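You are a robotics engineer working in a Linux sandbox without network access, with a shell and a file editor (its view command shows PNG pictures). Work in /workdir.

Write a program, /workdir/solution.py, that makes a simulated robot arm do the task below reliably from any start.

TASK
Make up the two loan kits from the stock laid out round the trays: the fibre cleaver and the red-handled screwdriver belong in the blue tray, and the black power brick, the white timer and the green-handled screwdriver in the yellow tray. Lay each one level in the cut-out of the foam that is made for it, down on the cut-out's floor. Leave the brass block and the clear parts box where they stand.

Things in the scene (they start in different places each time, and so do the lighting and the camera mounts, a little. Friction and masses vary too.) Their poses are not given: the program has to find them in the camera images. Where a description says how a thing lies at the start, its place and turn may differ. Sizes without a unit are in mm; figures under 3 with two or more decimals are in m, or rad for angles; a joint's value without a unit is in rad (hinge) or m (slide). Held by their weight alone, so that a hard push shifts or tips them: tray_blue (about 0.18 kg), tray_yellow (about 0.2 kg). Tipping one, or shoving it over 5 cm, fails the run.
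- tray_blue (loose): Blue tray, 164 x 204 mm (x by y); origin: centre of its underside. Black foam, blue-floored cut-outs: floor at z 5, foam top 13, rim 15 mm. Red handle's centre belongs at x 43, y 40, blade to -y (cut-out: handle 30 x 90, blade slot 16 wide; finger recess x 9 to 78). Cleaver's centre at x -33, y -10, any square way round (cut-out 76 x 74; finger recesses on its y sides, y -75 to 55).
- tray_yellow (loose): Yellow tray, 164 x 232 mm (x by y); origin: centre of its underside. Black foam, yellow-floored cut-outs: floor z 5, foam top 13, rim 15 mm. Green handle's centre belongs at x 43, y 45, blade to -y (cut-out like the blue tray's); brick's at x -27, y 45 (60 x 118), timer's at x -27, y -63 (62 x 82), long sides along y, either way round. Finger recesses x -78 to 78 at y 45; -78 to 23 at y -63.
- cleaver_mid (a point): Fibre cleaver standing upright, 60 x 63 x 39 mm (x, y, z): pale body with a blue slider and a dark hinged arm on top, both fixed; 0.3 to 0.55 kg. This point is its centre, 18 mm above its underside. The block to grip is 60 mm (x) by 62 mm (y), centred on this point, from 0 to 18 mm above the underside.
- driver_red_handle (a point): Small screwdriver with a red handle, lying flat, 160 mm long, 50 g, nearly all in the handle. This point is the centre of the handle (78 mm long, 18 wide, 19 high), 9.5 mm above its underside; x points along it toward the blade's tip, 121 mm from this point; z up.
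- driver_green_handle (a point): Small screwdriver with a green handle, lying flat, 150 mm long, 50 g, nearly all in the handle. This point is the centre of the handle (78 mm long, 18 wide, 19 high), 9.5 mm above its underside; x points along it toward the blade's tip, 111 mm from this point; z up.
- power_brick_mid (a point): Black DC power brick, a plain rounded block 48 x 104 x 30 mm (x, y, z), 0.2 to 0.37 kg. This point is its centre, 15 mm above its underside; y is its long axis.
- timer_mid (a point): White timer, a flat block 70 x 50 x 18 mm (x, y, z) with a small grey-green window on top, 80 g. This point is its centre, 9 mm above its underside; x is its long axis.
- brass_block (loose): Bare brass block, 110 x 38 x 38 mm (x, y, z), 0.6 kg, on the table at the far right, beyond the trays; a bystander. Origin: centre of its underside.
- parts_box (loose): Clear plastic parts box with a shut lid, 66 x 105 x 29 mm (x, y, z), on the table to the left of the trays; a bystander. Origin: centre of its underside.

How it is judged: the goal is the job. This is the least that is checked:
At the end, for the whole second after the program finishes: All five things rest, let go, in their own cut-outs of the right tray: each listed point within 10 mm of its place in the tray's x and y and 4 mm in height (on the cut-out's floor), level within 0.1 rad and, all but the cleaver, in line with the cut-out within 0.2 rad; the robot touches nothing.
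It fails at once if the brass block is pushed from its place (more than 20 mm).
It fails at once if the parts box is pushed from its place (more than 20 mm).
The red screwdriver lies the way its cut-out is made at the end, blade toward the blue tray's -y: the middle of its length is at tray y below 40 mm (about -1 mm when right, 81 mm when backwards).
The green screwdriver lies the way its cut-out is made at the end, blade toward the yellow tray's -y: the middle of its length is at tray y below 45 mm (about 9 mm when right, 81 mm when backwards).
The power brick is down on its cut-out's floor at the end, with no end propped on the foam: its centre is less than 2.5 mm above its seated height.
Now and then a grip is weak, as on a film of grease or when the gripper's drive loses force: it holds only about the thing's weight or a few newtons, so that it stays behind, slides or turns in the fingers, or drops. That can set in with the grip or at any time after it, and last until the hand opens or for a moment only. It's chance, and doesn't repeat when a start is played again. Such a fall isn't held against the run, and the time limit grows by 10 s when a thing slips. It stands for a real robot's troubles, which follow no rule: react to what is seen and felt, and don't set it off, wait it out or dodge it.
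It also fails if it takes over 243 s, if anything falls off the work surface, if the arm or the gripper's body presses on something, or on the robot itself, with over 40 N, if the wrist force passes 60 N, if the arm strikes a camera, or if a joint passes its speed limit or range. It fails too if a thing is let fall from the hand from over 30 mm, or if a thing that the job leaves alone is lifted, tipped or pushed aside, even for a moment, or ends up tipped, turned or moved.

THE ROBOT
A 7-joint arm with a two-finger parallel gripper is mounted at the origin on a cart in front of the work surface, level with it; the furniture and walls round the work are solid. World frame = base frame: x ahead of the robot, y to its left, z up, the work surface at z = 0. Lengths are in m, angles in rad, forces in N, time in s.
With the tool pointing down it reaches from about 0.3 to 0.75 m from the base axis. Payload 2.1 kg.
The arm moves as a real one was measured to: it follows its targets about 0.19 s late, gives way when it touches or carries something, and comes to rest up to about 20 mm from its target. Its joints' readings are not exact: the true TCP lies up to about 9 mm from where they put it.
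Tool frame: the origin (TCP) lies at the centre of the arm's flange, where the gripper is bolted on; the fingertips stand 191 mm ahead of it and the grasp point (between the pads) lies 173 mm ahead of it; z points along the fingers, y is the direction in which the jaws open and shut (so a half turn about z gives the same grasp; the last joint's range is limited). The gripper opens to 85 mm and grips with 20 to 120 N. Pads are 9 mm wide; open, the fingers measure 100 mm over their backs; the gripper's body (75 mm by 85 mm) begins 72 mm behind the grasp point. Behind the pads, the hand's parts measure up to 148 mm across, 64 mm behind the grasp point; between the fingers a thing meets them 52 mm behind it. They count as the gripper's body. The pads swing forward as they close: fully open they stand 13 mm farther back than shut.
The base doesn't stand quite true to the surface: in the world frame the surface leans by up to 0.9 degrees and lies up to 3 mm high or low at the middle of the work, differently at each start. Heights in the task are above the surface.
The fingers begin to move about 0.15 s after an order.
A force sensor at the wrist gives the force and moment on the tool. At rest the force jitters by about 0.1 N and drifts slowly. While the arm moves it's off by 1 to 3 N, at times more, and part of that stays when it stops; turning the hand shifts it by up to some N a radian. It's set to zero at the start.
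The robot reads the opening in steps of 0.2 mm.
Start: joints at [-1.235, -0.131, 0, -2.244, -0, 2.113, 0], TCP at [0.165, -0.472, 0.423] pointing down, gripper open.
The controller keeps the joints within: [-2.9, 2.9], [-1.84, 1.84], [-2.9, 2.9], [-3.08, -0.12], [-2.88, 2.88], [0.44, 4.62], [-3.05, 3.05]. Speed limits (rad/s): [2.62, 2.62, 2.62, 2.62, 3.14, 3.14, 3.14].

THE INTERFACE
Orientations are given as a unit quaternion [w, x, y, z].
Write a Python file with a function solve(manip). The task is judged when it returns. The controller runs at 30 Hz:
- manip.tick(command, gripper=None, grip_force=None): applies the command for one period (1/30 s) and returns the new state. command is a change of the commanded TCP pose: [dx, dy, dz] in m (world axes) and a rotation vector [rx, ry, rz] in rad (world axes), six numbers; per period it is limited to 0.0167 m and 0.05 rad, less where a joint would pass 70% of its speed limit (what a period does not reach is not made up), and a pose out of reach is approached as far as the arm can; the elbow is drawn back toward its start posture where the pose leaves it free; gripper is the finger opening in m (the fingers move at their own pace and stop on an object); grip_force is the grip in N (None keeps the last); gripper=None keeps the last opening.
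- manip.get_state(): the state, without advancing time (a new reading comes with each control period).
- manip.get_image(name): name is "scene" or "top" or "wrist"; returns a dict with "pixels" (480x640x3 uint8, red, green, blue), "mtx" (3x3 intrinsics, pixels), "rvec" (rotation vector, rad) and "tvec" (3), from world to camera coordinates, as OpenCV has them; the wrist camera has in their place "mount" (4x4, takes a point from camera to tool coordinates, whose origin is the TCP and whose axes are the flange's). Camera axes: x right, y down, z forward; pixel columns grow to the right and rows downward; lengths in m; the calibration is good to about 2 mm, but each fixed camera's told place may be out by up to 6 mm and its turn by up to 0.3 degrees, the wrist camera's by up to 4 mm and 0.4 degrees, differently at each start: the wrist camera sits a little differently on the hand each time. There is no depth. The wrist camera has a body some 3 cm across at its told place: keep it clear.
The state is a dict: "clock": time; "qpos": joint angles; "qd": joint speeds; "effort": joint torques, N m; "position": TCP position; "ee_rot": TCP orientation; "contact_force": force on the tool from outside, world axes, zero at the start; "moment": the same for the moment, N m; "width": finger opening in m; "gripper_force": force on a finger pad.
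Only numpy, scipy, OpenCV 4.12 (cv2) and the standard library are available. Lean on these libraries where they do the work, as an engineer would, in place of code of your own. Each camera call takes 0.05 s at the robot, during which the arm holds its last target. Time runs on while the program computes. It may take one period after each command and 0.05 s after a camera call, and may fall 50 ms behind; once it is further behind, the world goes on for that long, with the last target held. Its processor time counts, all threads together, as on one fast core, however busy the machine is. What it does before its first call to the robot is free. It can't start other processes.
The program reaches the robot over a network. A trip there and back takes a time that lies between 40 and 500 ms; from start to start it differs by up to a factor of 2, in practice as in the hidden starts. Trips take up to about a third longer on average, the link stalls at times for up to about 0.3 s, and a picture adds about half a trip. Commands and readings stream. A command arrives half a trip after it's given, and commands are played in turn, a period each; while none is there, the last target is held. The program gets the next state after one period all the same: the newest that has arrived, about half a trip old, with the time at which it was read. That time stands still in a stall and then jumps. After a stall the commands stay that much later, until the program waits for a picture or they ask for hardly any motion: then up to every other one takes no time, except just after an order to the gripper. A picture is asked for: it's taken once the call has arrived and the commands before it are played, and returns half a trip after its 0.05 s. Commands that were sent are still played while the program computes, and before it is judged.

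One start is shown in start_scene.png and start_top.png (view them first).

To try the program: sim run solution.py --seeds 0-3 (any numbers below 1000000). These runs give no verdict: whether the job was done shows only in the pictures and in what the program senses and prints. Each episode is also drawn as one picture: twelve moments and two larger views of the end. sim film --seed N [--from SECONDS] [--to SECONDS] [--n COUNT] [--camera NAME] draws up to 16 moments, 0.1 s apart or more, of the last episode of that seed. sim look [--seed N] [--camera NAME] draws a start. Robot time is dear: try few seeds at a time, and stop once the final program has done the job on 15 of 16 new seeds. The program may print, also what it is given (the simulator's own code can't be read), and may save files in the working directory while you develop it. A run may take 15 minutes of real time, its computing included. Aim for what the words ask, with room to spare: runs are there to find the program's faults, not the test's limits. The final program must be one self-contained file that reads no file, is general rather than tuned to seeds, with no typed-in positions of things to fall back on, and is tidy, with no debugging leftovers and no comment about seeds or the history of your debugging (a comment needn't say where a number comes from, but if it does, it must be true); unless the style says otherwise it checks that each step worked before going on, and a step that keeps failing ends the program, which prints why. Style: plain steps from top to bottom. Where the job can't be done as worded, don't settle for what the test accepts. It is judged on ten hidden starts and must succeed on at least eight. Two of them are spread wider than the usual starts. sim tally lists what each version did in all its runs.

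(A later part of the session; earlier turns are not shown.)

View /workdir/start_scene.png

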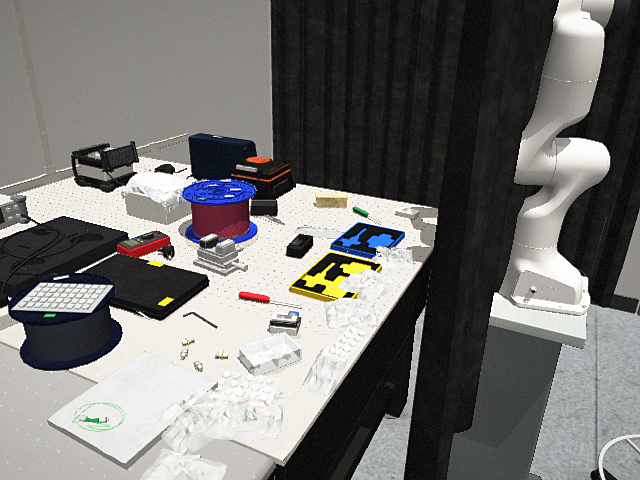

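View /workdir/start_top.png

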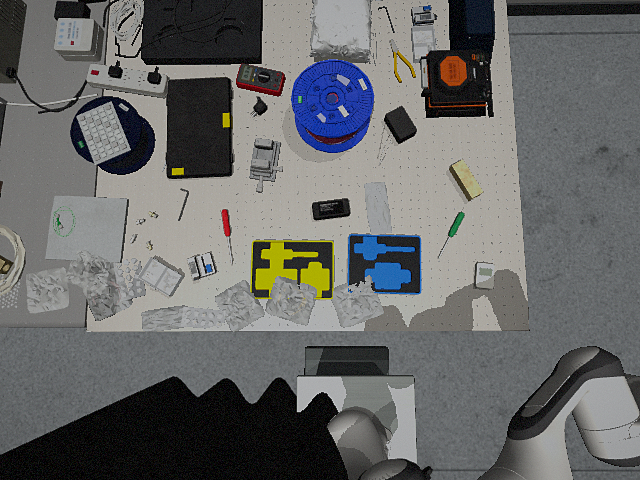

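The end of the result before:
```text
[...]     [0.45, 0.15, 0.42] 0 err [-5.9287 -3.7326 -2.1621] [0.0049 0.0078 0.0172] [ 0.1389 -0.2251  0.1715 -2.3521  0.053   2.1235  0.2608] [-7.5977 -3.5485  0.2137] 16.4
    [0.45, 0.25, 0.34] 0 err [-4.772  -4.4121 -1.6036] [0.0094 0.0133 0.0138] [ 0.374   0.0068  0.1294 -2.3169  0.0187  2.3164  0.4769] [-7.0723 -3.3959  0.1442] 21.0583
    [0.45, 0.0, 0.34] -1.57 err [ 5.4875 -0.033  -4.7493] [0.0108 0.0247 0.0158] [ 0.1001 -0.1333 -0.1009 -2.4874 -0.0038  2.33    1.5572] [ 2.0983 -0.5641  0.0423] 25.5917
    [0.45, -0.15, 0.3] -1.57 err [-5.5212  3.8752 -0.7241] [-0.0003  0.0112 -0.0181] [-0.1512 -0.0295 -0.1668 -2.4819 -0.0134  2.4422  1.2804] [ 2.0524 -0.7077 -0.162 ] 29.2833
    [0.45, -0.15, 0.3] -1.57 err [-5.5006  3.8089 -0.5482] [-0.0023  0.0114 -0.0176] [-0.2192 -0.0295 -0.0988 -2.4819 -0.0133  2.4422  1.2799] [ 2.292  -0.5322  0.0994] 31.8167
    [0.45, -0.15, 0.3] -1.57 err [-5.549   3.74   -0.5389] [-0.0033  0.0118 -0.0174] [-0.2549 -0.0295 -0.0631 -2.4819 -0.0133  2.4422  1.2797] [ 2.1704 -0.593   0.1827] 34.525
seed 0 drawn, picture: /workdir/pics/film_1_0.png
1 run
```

```bash
cd /workdir; cat > v.py <<'E'
import pickle,cv2,numpy as np
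D=pickle.load(open('data/probe.pkl','rb'))
ims=[im['pixels'][...,::-1] for n,im,a,b in D['img']][3:]
ims=ims[:4]+ims[5:]
while len(ims)%3: ims.append(ims[0]*0)
cv2.imwrite('m.png',np.vstack([np.hstack(ims[i:i+3]) for i in range(0,len(ims),3)]))
for n,im,a,b in D['img']: print(n,im.keys(),a['clock'],b['clock'])
np.set_printoptions(precision=4,suppress=True,linewidth=190)
for p,y,s in D['log'][110:300:4]: print(round(s['clock'],2),p,s['position'],s['qpos'],s['contact_force'])
for p,y,s in D['log'][-110::3]: print(round(s['clock'],2),s['width'],s['gripper_force'])
E
python3 v.py; python3 -c "import matplotlib"
```

View /workdir/m.png

View /workdir/pics/film_1_0.png

```text
top dict_keys(['pixels', 'mtx', 'rvec', 'tvec']) 0.0 0.4083
scene dict_keys(['pixels', 'mtx', 'rvec', 'tvec']) 0.4083 1.05
wrist dict_keys(['pixels', 'mtx', 'mount']) 1.05 1.6417
wrist dict_keys(['pixels', 'mtx', 'mount']) 5.4667 6.125
wrist dict_keys(['pixels', 'mtx', 'mount']) 9.45 10.1083
wrist dict_keys(['pixels', 'mtx', 'mount']) 12.9417 13.6167
wrist dict_keys(['pixels', 'mtx', 'mount']) 16.4 17.0417
top dict_keys(['pixels', 'mtx', 'rvec', 'tvec']) 17.0417 17.7167
scene dict_keys(['pixels', 'mtx', 'rvec', 'tvec']) 17.7167 18.2417
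wrist dict_keys(['pixels', 'mtx', 'mount']) 21.0583 21.7917
wrist dict_keys(['pixels', 'mtx', 'mount']) 25.5917 26.425
wrist dict_keys(['pixels', 'mtx', 'mount']) 29.2833 30.1417
wrist dict_keys(['pixels', 'mtx', 'mount']) 31.8167 32.675
wrist dict_keys(['pixels', 'mtx', 'mount']) 34.525 35.175
5.32 [ 0.42 -0.3   0.42] [ 0.4151 -0.2959  0.4175] [-0.7923 -0.0976  0.1695 -2.2176  0.0159  2.1175 -0.0118] [-4.2857 -0.6053 -0.1402]
5.47 [ 0.42 -0.3   0.42] [ 0.4151 -0.2959  0.4176] [-0.7836 -0.0977  0.161  -2.2176  0.016   2.1175 -0.0119] [-4.2795 -0.4908 -0.0369]
6.25 [ 0.4204 -0.2981  0.42  ] [ 0.4151 -0.2958  0.4176] [-0.752  -0.0972  0.1299 -2.2176  0.016   2.1174 -0.0118] [-4.2309 -0.4408 -0.0766]
6.38 [ 0.4215 -0.2927  0.42  ] [ 0.4151 -0.2958  0.4176] [-0.7518 -0.0973  0.1297 -2.2176  0.016   2.1174 -0.0118] [-4.0336 -0.4106 -0.3109]
6.52 [ 0.4231 -0.2844  0.42  ] [ 0.4151 -0.2958  0.4176] [-0.7516 -0.0973  0.1295 -2.2176  0.016   2.1174 -0.0118] [-4.1414 -0.5233 -0.1333]
6.61 [ 0.4253 -0.2737  0.42  ] [ 0.4151 -0.2958  0.4176] [-0.7513 -0.0972  0.1293 -2.2176  0.016   2.1174 -0.0118] [-4.0964 -0.386  -0.2916]
6.78 [ 0.4278 -0.2611  0.42  ] [ 0.4154 -0.2954  0.4176] [-0.7478 -0.0973  0.1268 -2.2176  0.0159  2.1174 -0.013 ] [-4.5462 -0.7395 -0.1705]
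6.91 [ 0.4306 -0.2472  0.42  ] [ 0.4169 -0.2933  0.4176] [-0.7406 -0.0972  0.1247 -2.2176  0.016   2.1174 -0.0201] [-4.9372 -0.5042  0.453 ]
7.05 [ 0.4335 -0.2325  0.42  ] [ 0.4206 -0.288   0.4176] [-0.7275 -0.0972  0.1243 -2.2176  0.016   2.1174 -0.0346] [-4.5194 -1.4152  0.4614]
7.19 [ 0.4365 -0.2175  0.42  ] [ 0.4259 -0.28    0.4176] [-0.7088 -0.0972  0.1243 -2.2177  0.016   2.1174 -0.0554] [-4.7192 -0.6667  0.9056]
7.32 [ 0.4394 -0.2028  0.42  ] [ 0.431  -0.2712  0.4167] [-0.6889 -0.0973  0.1243 -2.2198  0.016   2.1174 -0.0782] [-4.3887 -0.7636  0.2585]
7.4 [ 0.4422 -0.1889  0.42  ] [ 0.434  -0.2643  0.4157] [-0.6741 -0.0989  0.1243 -2.2238  0.016   2.1174 -0.0955] [-5.1555 -0.9037  0.947 ]
7.59 [ 0.4447 -0.1763  0.42  ] [ 0.4393 -0.2453  0.4146] [-0.6369 -0.1117  0.1246 -2.2401  0.016   2.1175 -0.1388] [-5.448  -1.5371 -0.3441]
7.72 [ 0.4469 -0.1656  0.42  ] [ 0.442  -0.2314  0.4149] [-0.6129 -0.1244  0.1275 -2.2531  0.016   2.1174 -0.1679] [-5.8692 -1.2013 -0.2284]
7.83 [ 0.4485 -0.1573  0.42  ] [ 0.4446 -0.2179  0.4155] [-0.5908 -0.1366  0.1318 -2.2651  0.0159  2.1175 -0.1942] [-5.8342 -1.2818  0.1811]
7.96 [ 0.4496 -0.1519  0.42  ] [ 0.4471 -0.2038  0.4159] [-0.5674 -0.1483  0.1363 -2.2767  0.0164  2.1174 -0.2215] [-6.4462 -1.7451 -0.0556]
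8.07 [ 0.45 -0.15  0.42] [ 0.4491 -0.1922  0.4159] [-0.5477 -0.1568  0.1396 -2.2855  0.0177  2.1174 -0.2441] [-6.977  -1.346   0.0411]
8.24 [ 0.45 -0.15  0.42] [ 0.4519 -0.176   0.416 ] [-0.5181 -0.1675  0.1428 -2.2965  0.0198  2.1174 -0.2765] [-6.572  -2.4247  0.4302]
8.38 [ 0.45 -0.15  0.42] [ 0.4536 -0.166   0.416 ] [-0.4982 -0.1733  0.1433 -2.3025  0.0206  2.1174 -0.2963] [-7.096  -3.4952 -0.1266]
8.52 [ 0.45 -0.15  0.42] [ 0.455  -0.1581  0.4161] [-0.4819 -0.1774  0.1434 -2.3068  0.0207  2.1175 -0.311 ] [-7.3599 -2.3406 -0.0025]
8.65 [ 0.45 -0.15  0.42] [ 0.4557 -0.1536  0.416 ] [-0.4725 -0.1796  0.1434 -2.3092  0.0207  2.1175 -0.3181] [-7.0369 -3.8135 -0.385 ]
8.78 [ 0.45 -0.15  0.42] [ 0.456  -0.1519  0.416 ] [-0.469  -0.1804  0.1434 -2.31    0.0208  2.1174 -0.3202] [-6.5855 -3.0007 -0.0631]
8.93 [ 0.45 -0.15  0.42] [ 0.4561 -0.1515  0.4159] [-0.4656 -0.1804  0.1407 -2.3102  0.0207  2.1174 -0.3208] [-7.1271 -3.1811  0.2222]
9.05 [ 0.45 -0.15  0.42] [ 0.456  -0.1517  0.416 ] [-0.4608 -0.1804  0.1356 -2.3103  0.0207  2.1174 -0.3209] [-7.1784 -3.3958 -0.0375]
9.17 [ 0.45 -0.15  0.42] [ 0.4559 -0.1518  0.416 ] [-0.4556 -0.1804  0.1303 -2.3104  0.0207  2.1174 -0.3209] [-7.1032 -3.2795  0.0738]
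9.32 [ 0.45 -0.15  0.42] [ 0.4559 -0.1518  0.4161] [-0.449  -0.1804  0.1237 -2.3105  0.0207  2.1174 -0.3209] [-7.1021 -3.2739 -0.0444]
9.45 [ 0.45 -0.15  0.42] [ 0.4558 -0.1518  0.4161] [-0.4433 -0.1804  0.1181 -2.3106  0.0207  2.1175 -0.3209] [-7.0779 -3.2033  0.1   ]
10.25 [ 0.45   -0.1467  0.42  ] [ 0.4558 -0.1517  0.4162] [-0.4202 -0.1804  0.0955 -2.3108  0.0207  2.1175 -0.3209] [-7.2576 -3.3893  0.3234]
10.38 [ 0.45   -0.1375  0.42  ] [ 0.4558 -0.1517  0.4161] [-0.42   -0.1804  0.0954 -2.3109  0.0207  2.1174 -0.3209] [-7.1968 -3.4059  0.1511]
10.48 [ 0.45   -0.1237  0.42  ] [ 0.4558 -0.1517  0.4161] [-0.42   -0.1804  0.0954 -2.3109  0.0207  2.1174 -0.3209] [-6.9832 -3.3782  0.1646]
10.63 [ 0.45   -0.1066  0.42  ] [ 0.4558 -0.1517  0.4161] [-0.4198 -0.1804  0.0952 -2.3109  0.0207  2.1175 -0.3209] [-7.0259 -3.5889  0.3208]
10.78 [ 0.45   -0.0874  0.42  ] [ 0.456  -0.1502  0.4159] [-0.4157 -0.1808  0.0942 -2.3118  0.0207  2.1175 -0.3209] [-7.659  -4.1342  0.2184]
10.91 [ 0.45   -0.0675  0.42  ] [ 0.4564 -0.145   0.4155] [-0.4052 -0.1838  0.0942 -2.3159  0.0207  2.1174 -0.3209] [-6.2767 -4.1715 -0.1219]
11.03 [ 0.45  -0.048  0.42 ] [ 0.4566 -0.1358  0.4153] [-0.3867 -0.191   0.0942 -2.3238  0.021   2.1174 -0.3173] [-6.8665 -4.481   0.3181]
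11.17 [ 0.45   -0.0303  0.42  ] [ 0.4568 -0.1213  0.4155] [-0.3635 -0.2025  0.1001 -2.3352  0.0246  2.1174 -0.2964] [-8.3881 -3.3272 -0.3216]
11.31 [ 0.45   -0.0156  0.42  ] [ 0.4572 -0.1009  0.4158] [-0.3377 -0.2166  0.1158 -2.3487  0.0307  2.1174 -0.2615] [-7.3849 -4.5449  0.3958]
11.44 [ 0.45   -0.0051  0.42  ] [ 0.4573 -0.0805  0.4162] [-0.3128 -0.2295  0.133  -2.3604  0.0363  2.1174 -0.225 ] [-7.178  -4.311  -1.3832]
11.55 [ 0.45   -0.0002  0.42  ] [ 0.4571 -0.065   0.4164] [-0.2933 -0.2385  0.1458 -2.3686  0.0411  2.1174 -0.1961] [-7.4273 -3.5588 -0.1617]
11.63 [0.45 0.   0.42] [ 0.4569 -0.0532  0.4165] [-0.2779 -0.2442  0.1553 -2.3738  0.0447  2.1174 -0.1738] [-7.3386 -4.1105  1.3075]
11.85 [0.45 0.   0.42] [ 0.4564 -0.0253  0.4166] [-0.2386 -0.2543  0.1756 -2.3826  0.0515  2.1174 -0.1191] [-7.6246 -3.8285  0.591 ]
11.95 [0.45 0.   0.42] [ 0.4562 -0.0152  0.4166] [-0.2224 -0.2567  0.1812 -2.3846  0.0528  2.1175 -0.0988] [-6.0706 -3.5692 -0.347 ]
12.09 [0.45 0.   0.42] [ 0.4559 -0.0061  0.4167] [-0.2041 -0.2584  0.1829 -2.3861  0.053   2.1174 -0.0789] [-6.7106 -2.8299 -0.0581]
12.22 [0.45 0.   0.42] [ 0.4558 -0.0026  0.4166] [-0.1966 -0.2588  0.1829 -2.3866  0.0531  2.1174 -0.0712] [-7.3033 -3.0824  0.126 ]
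12.38 [0.45 0.   0.42] [ 0.4557 -0.0019  0.4165] [-0.1932 -0.2588  0.1811 -2.3869  0.053   2.1174 -0.0686] [-7.3672 -3.0196  0.15  ]
12.52 [0.45 0.   0.42] [ 0.4556 -0.002   0.4166] [-0.1868 -0.2587  0.1745 -2.3871  0.053   2.1174 -0.0677] [-7.0831 -3.1983 -0.0655]
12.62 [0.45 0.   0.42] [ 0.4555 -0.0022  0.4167] [-0.181  -0.2588  0.1686 -2.3872  0.053   2.1174 -0.0671] [-7.1292 -3.3033  0.2268]
12.78 [0.45 0.   0.42] [ 0.4555 -0.0022  0.4167] [-0.1711 -0.2587  0.1588 -2.3875  0.053   2.1174 -0.0657] [-7.2832 -3.245   0.2109]
12.91 [0.45 0.   0.42] [ 0.4554 -0.002   0.4168] [-0.1638 -0.2588  0.152  -2.3877  0.053   2.1174 -0.0647] [-7.1094 -3.4848  0.0313]
30.15 0.085466 0.0
30.15 0.085466 0.0
30.38 0.085466 0.0
30.43 0.085466 0.0
30.54 0.085466 0.0
30.68 0.08305000000000001 0.0
30.77 0.06946000000000001 0.0
30.88 0.053303 0.0
30.96 0.041978 0.0
31.08 0.040015 0.0
31.17 0.040015 0.0
31.27 0.040015 0.0
31.36 0.040015 0.0
31.44 0.040015 0.0
31.53 0.040015 0.0
31.67 0.040015 0.0
31.76 0.040015 0.0
31.82 0.040015 0.0
31.82 0.040015 0.0
32.8 0.040015 0.0
32.88 0.040015 0.0
32.92 0.040015 0.0
33.1 0.040015 0.0
33.19 0.040015 0.0
33.3 0.026576000000000002 0.0
33.38 0.015402 0.0
33.45 0.004077 0.0
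33.58 0.0 0.0
33.67 0.0 0.0
33.81 0.0 0.0
33.91 0.0 0.0
33.99 0.0 0.0
34.1 0.0 0.0
34.21 0.0 0.0
34.31 0.0 0.0
34.41 0.0 0.0
34.49 0.0 0.0
Traceback (most recent call last):
  File "<string>", line 1, in <module>
    import matplotlib
ModuleNotFoundError: No module named 'matplotlib'
```

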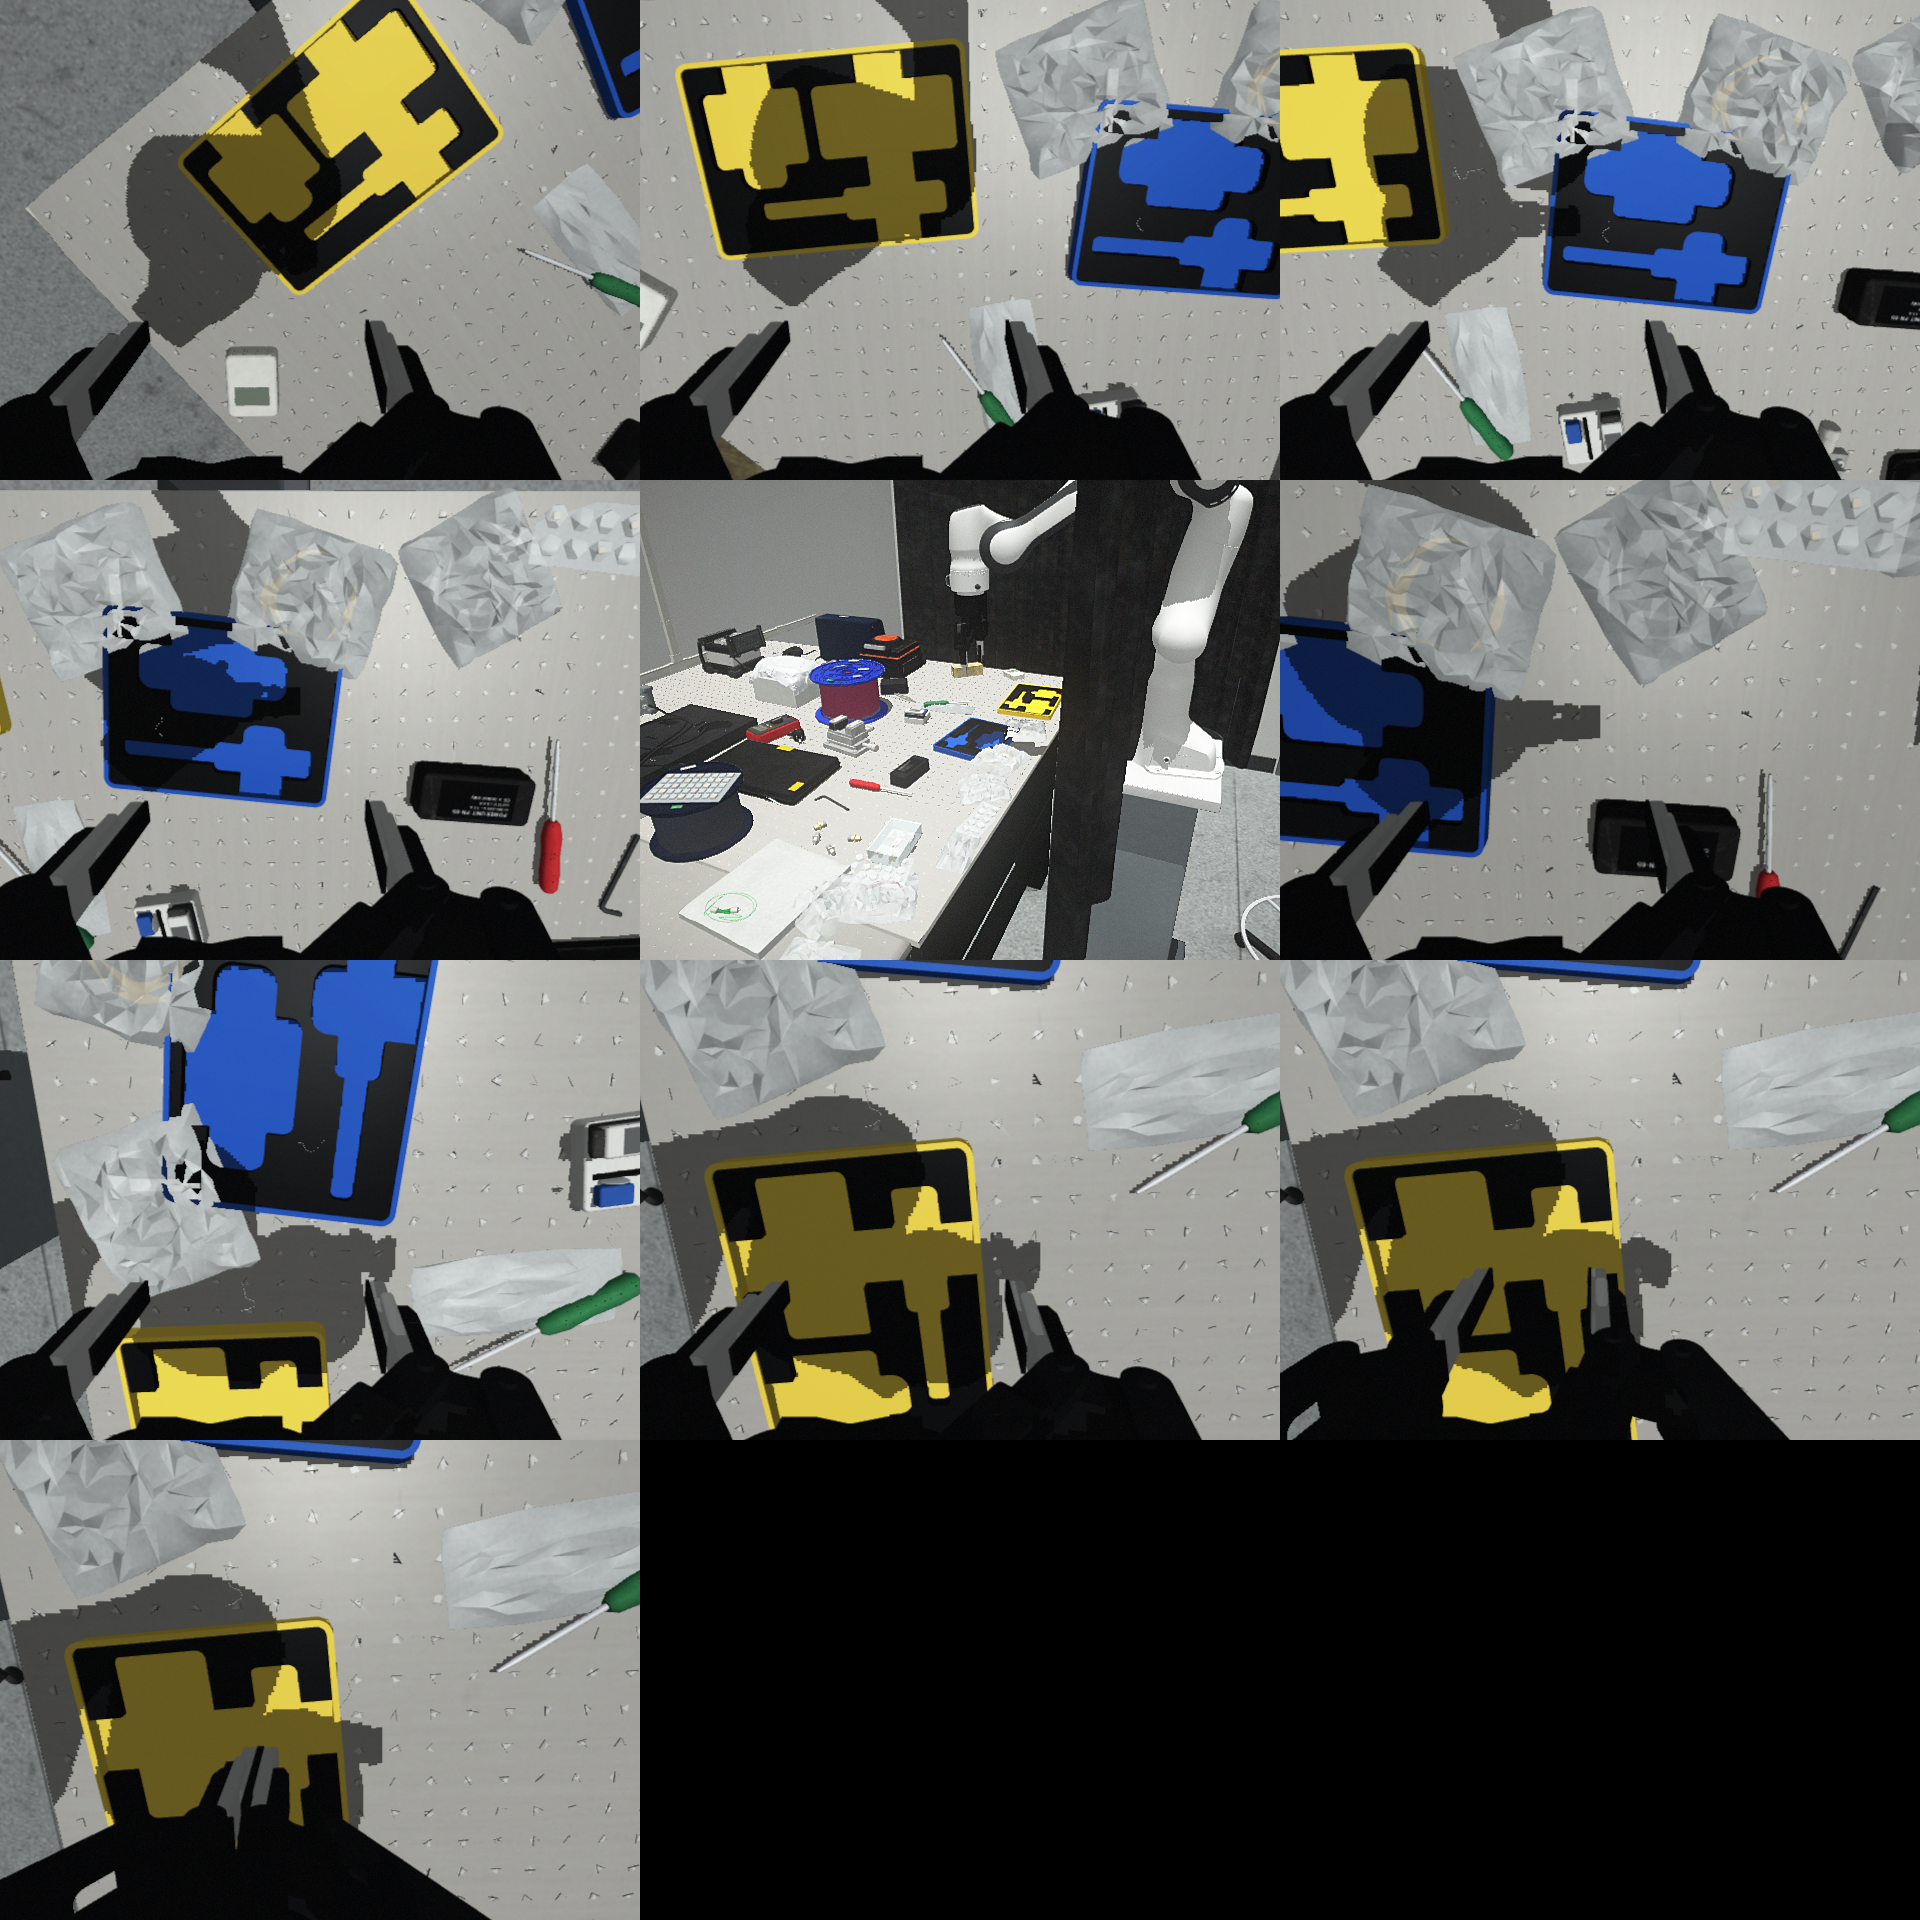

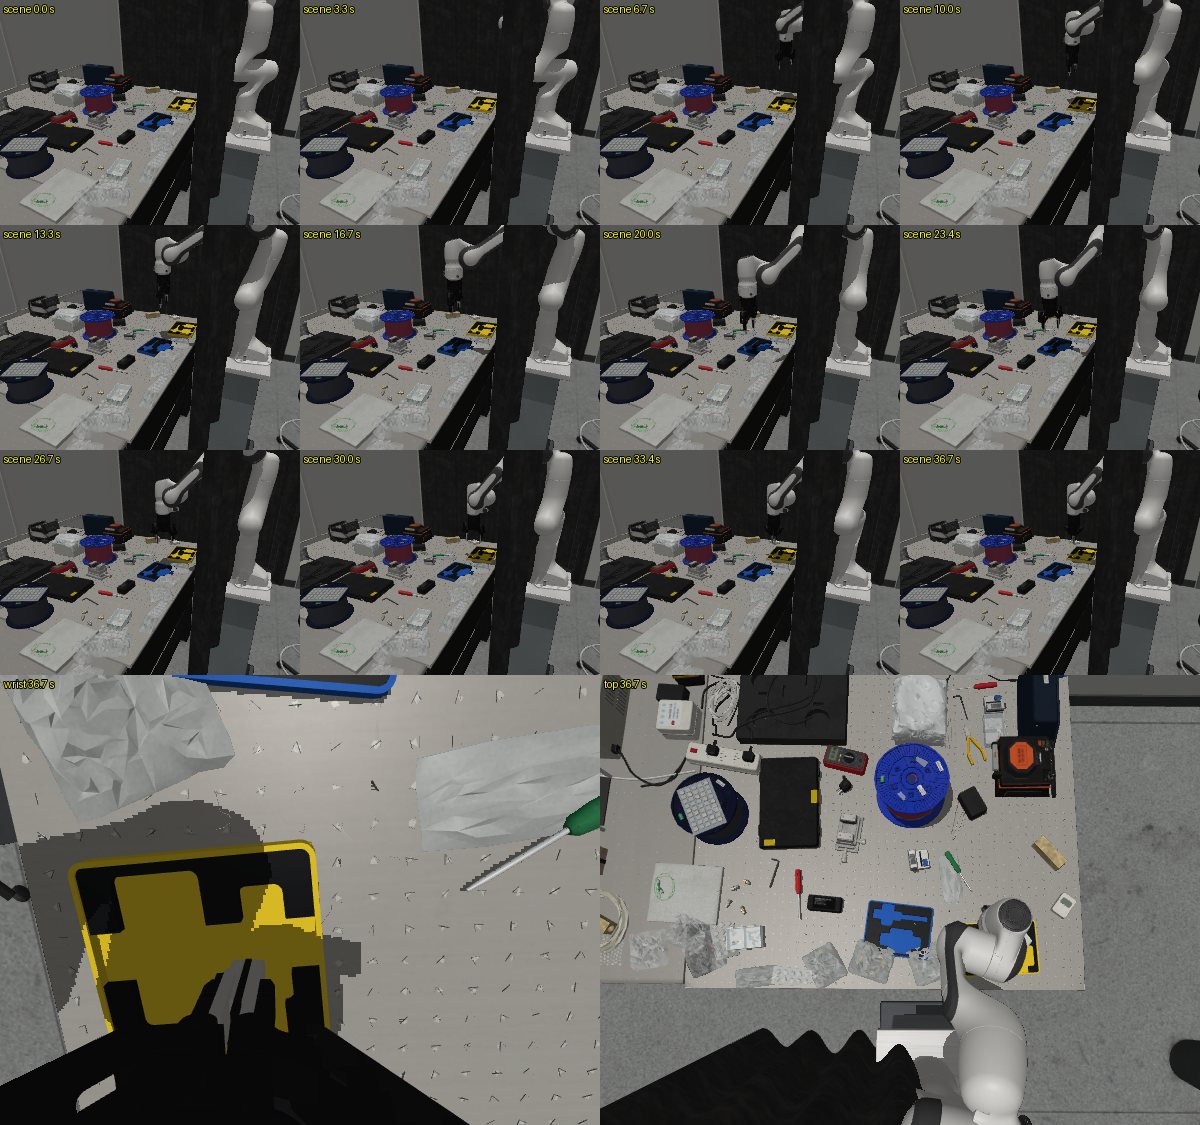

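```bash
cd /workdir; mkdir -p tops; for s in $(seq 0 59); do f=$(sim look --seed $s --camera top | awk '{print $2}'); mv $f tops/$s.png; done
cat > v.py <<'E'
import pickle,cv2,numpy as np
D=pickle.load(open('data/probe.pkl','rb'))
im=D['img'][0][1]
a=im['pixels'][...,::-1]; b=cv2.imread('tops/0.png'); print(np.abs(a.astype(int)-b).mean())
def rect(img,z=0.015,r=0.002):
    X,Y=np.meshgrid(np.arange(0.80,0.22,-r),np.arange(0.62,-0.56,-r),indexing='ij')
    uv=cv2.projectPoints(np.c_[X.ravel(),Y.ravel(),np.full(X.size,z)],im['rvec'],im['tvec'],im['mtx'],None)[0].reshape(*X.shape,2).astype('f4')
    return cv2.remap(img,uv[...,0],uv[...,1],cv2.INTER_CUBIC)
ims=[rect(cv2.imread(f'tops/{i}.png')) for i in range(8,29)]
cv2.imwrite('m.png',np.vstack([np.hstack(ims[i:i+3]) for i in range(0,21,3)]))
cv2.imwrite('m2.png',rect(a,r=0.0007))
E
python3 v.py
```

View /workdir/m.png

View /workdir/m2.png

```text
3.1624305555555554
```

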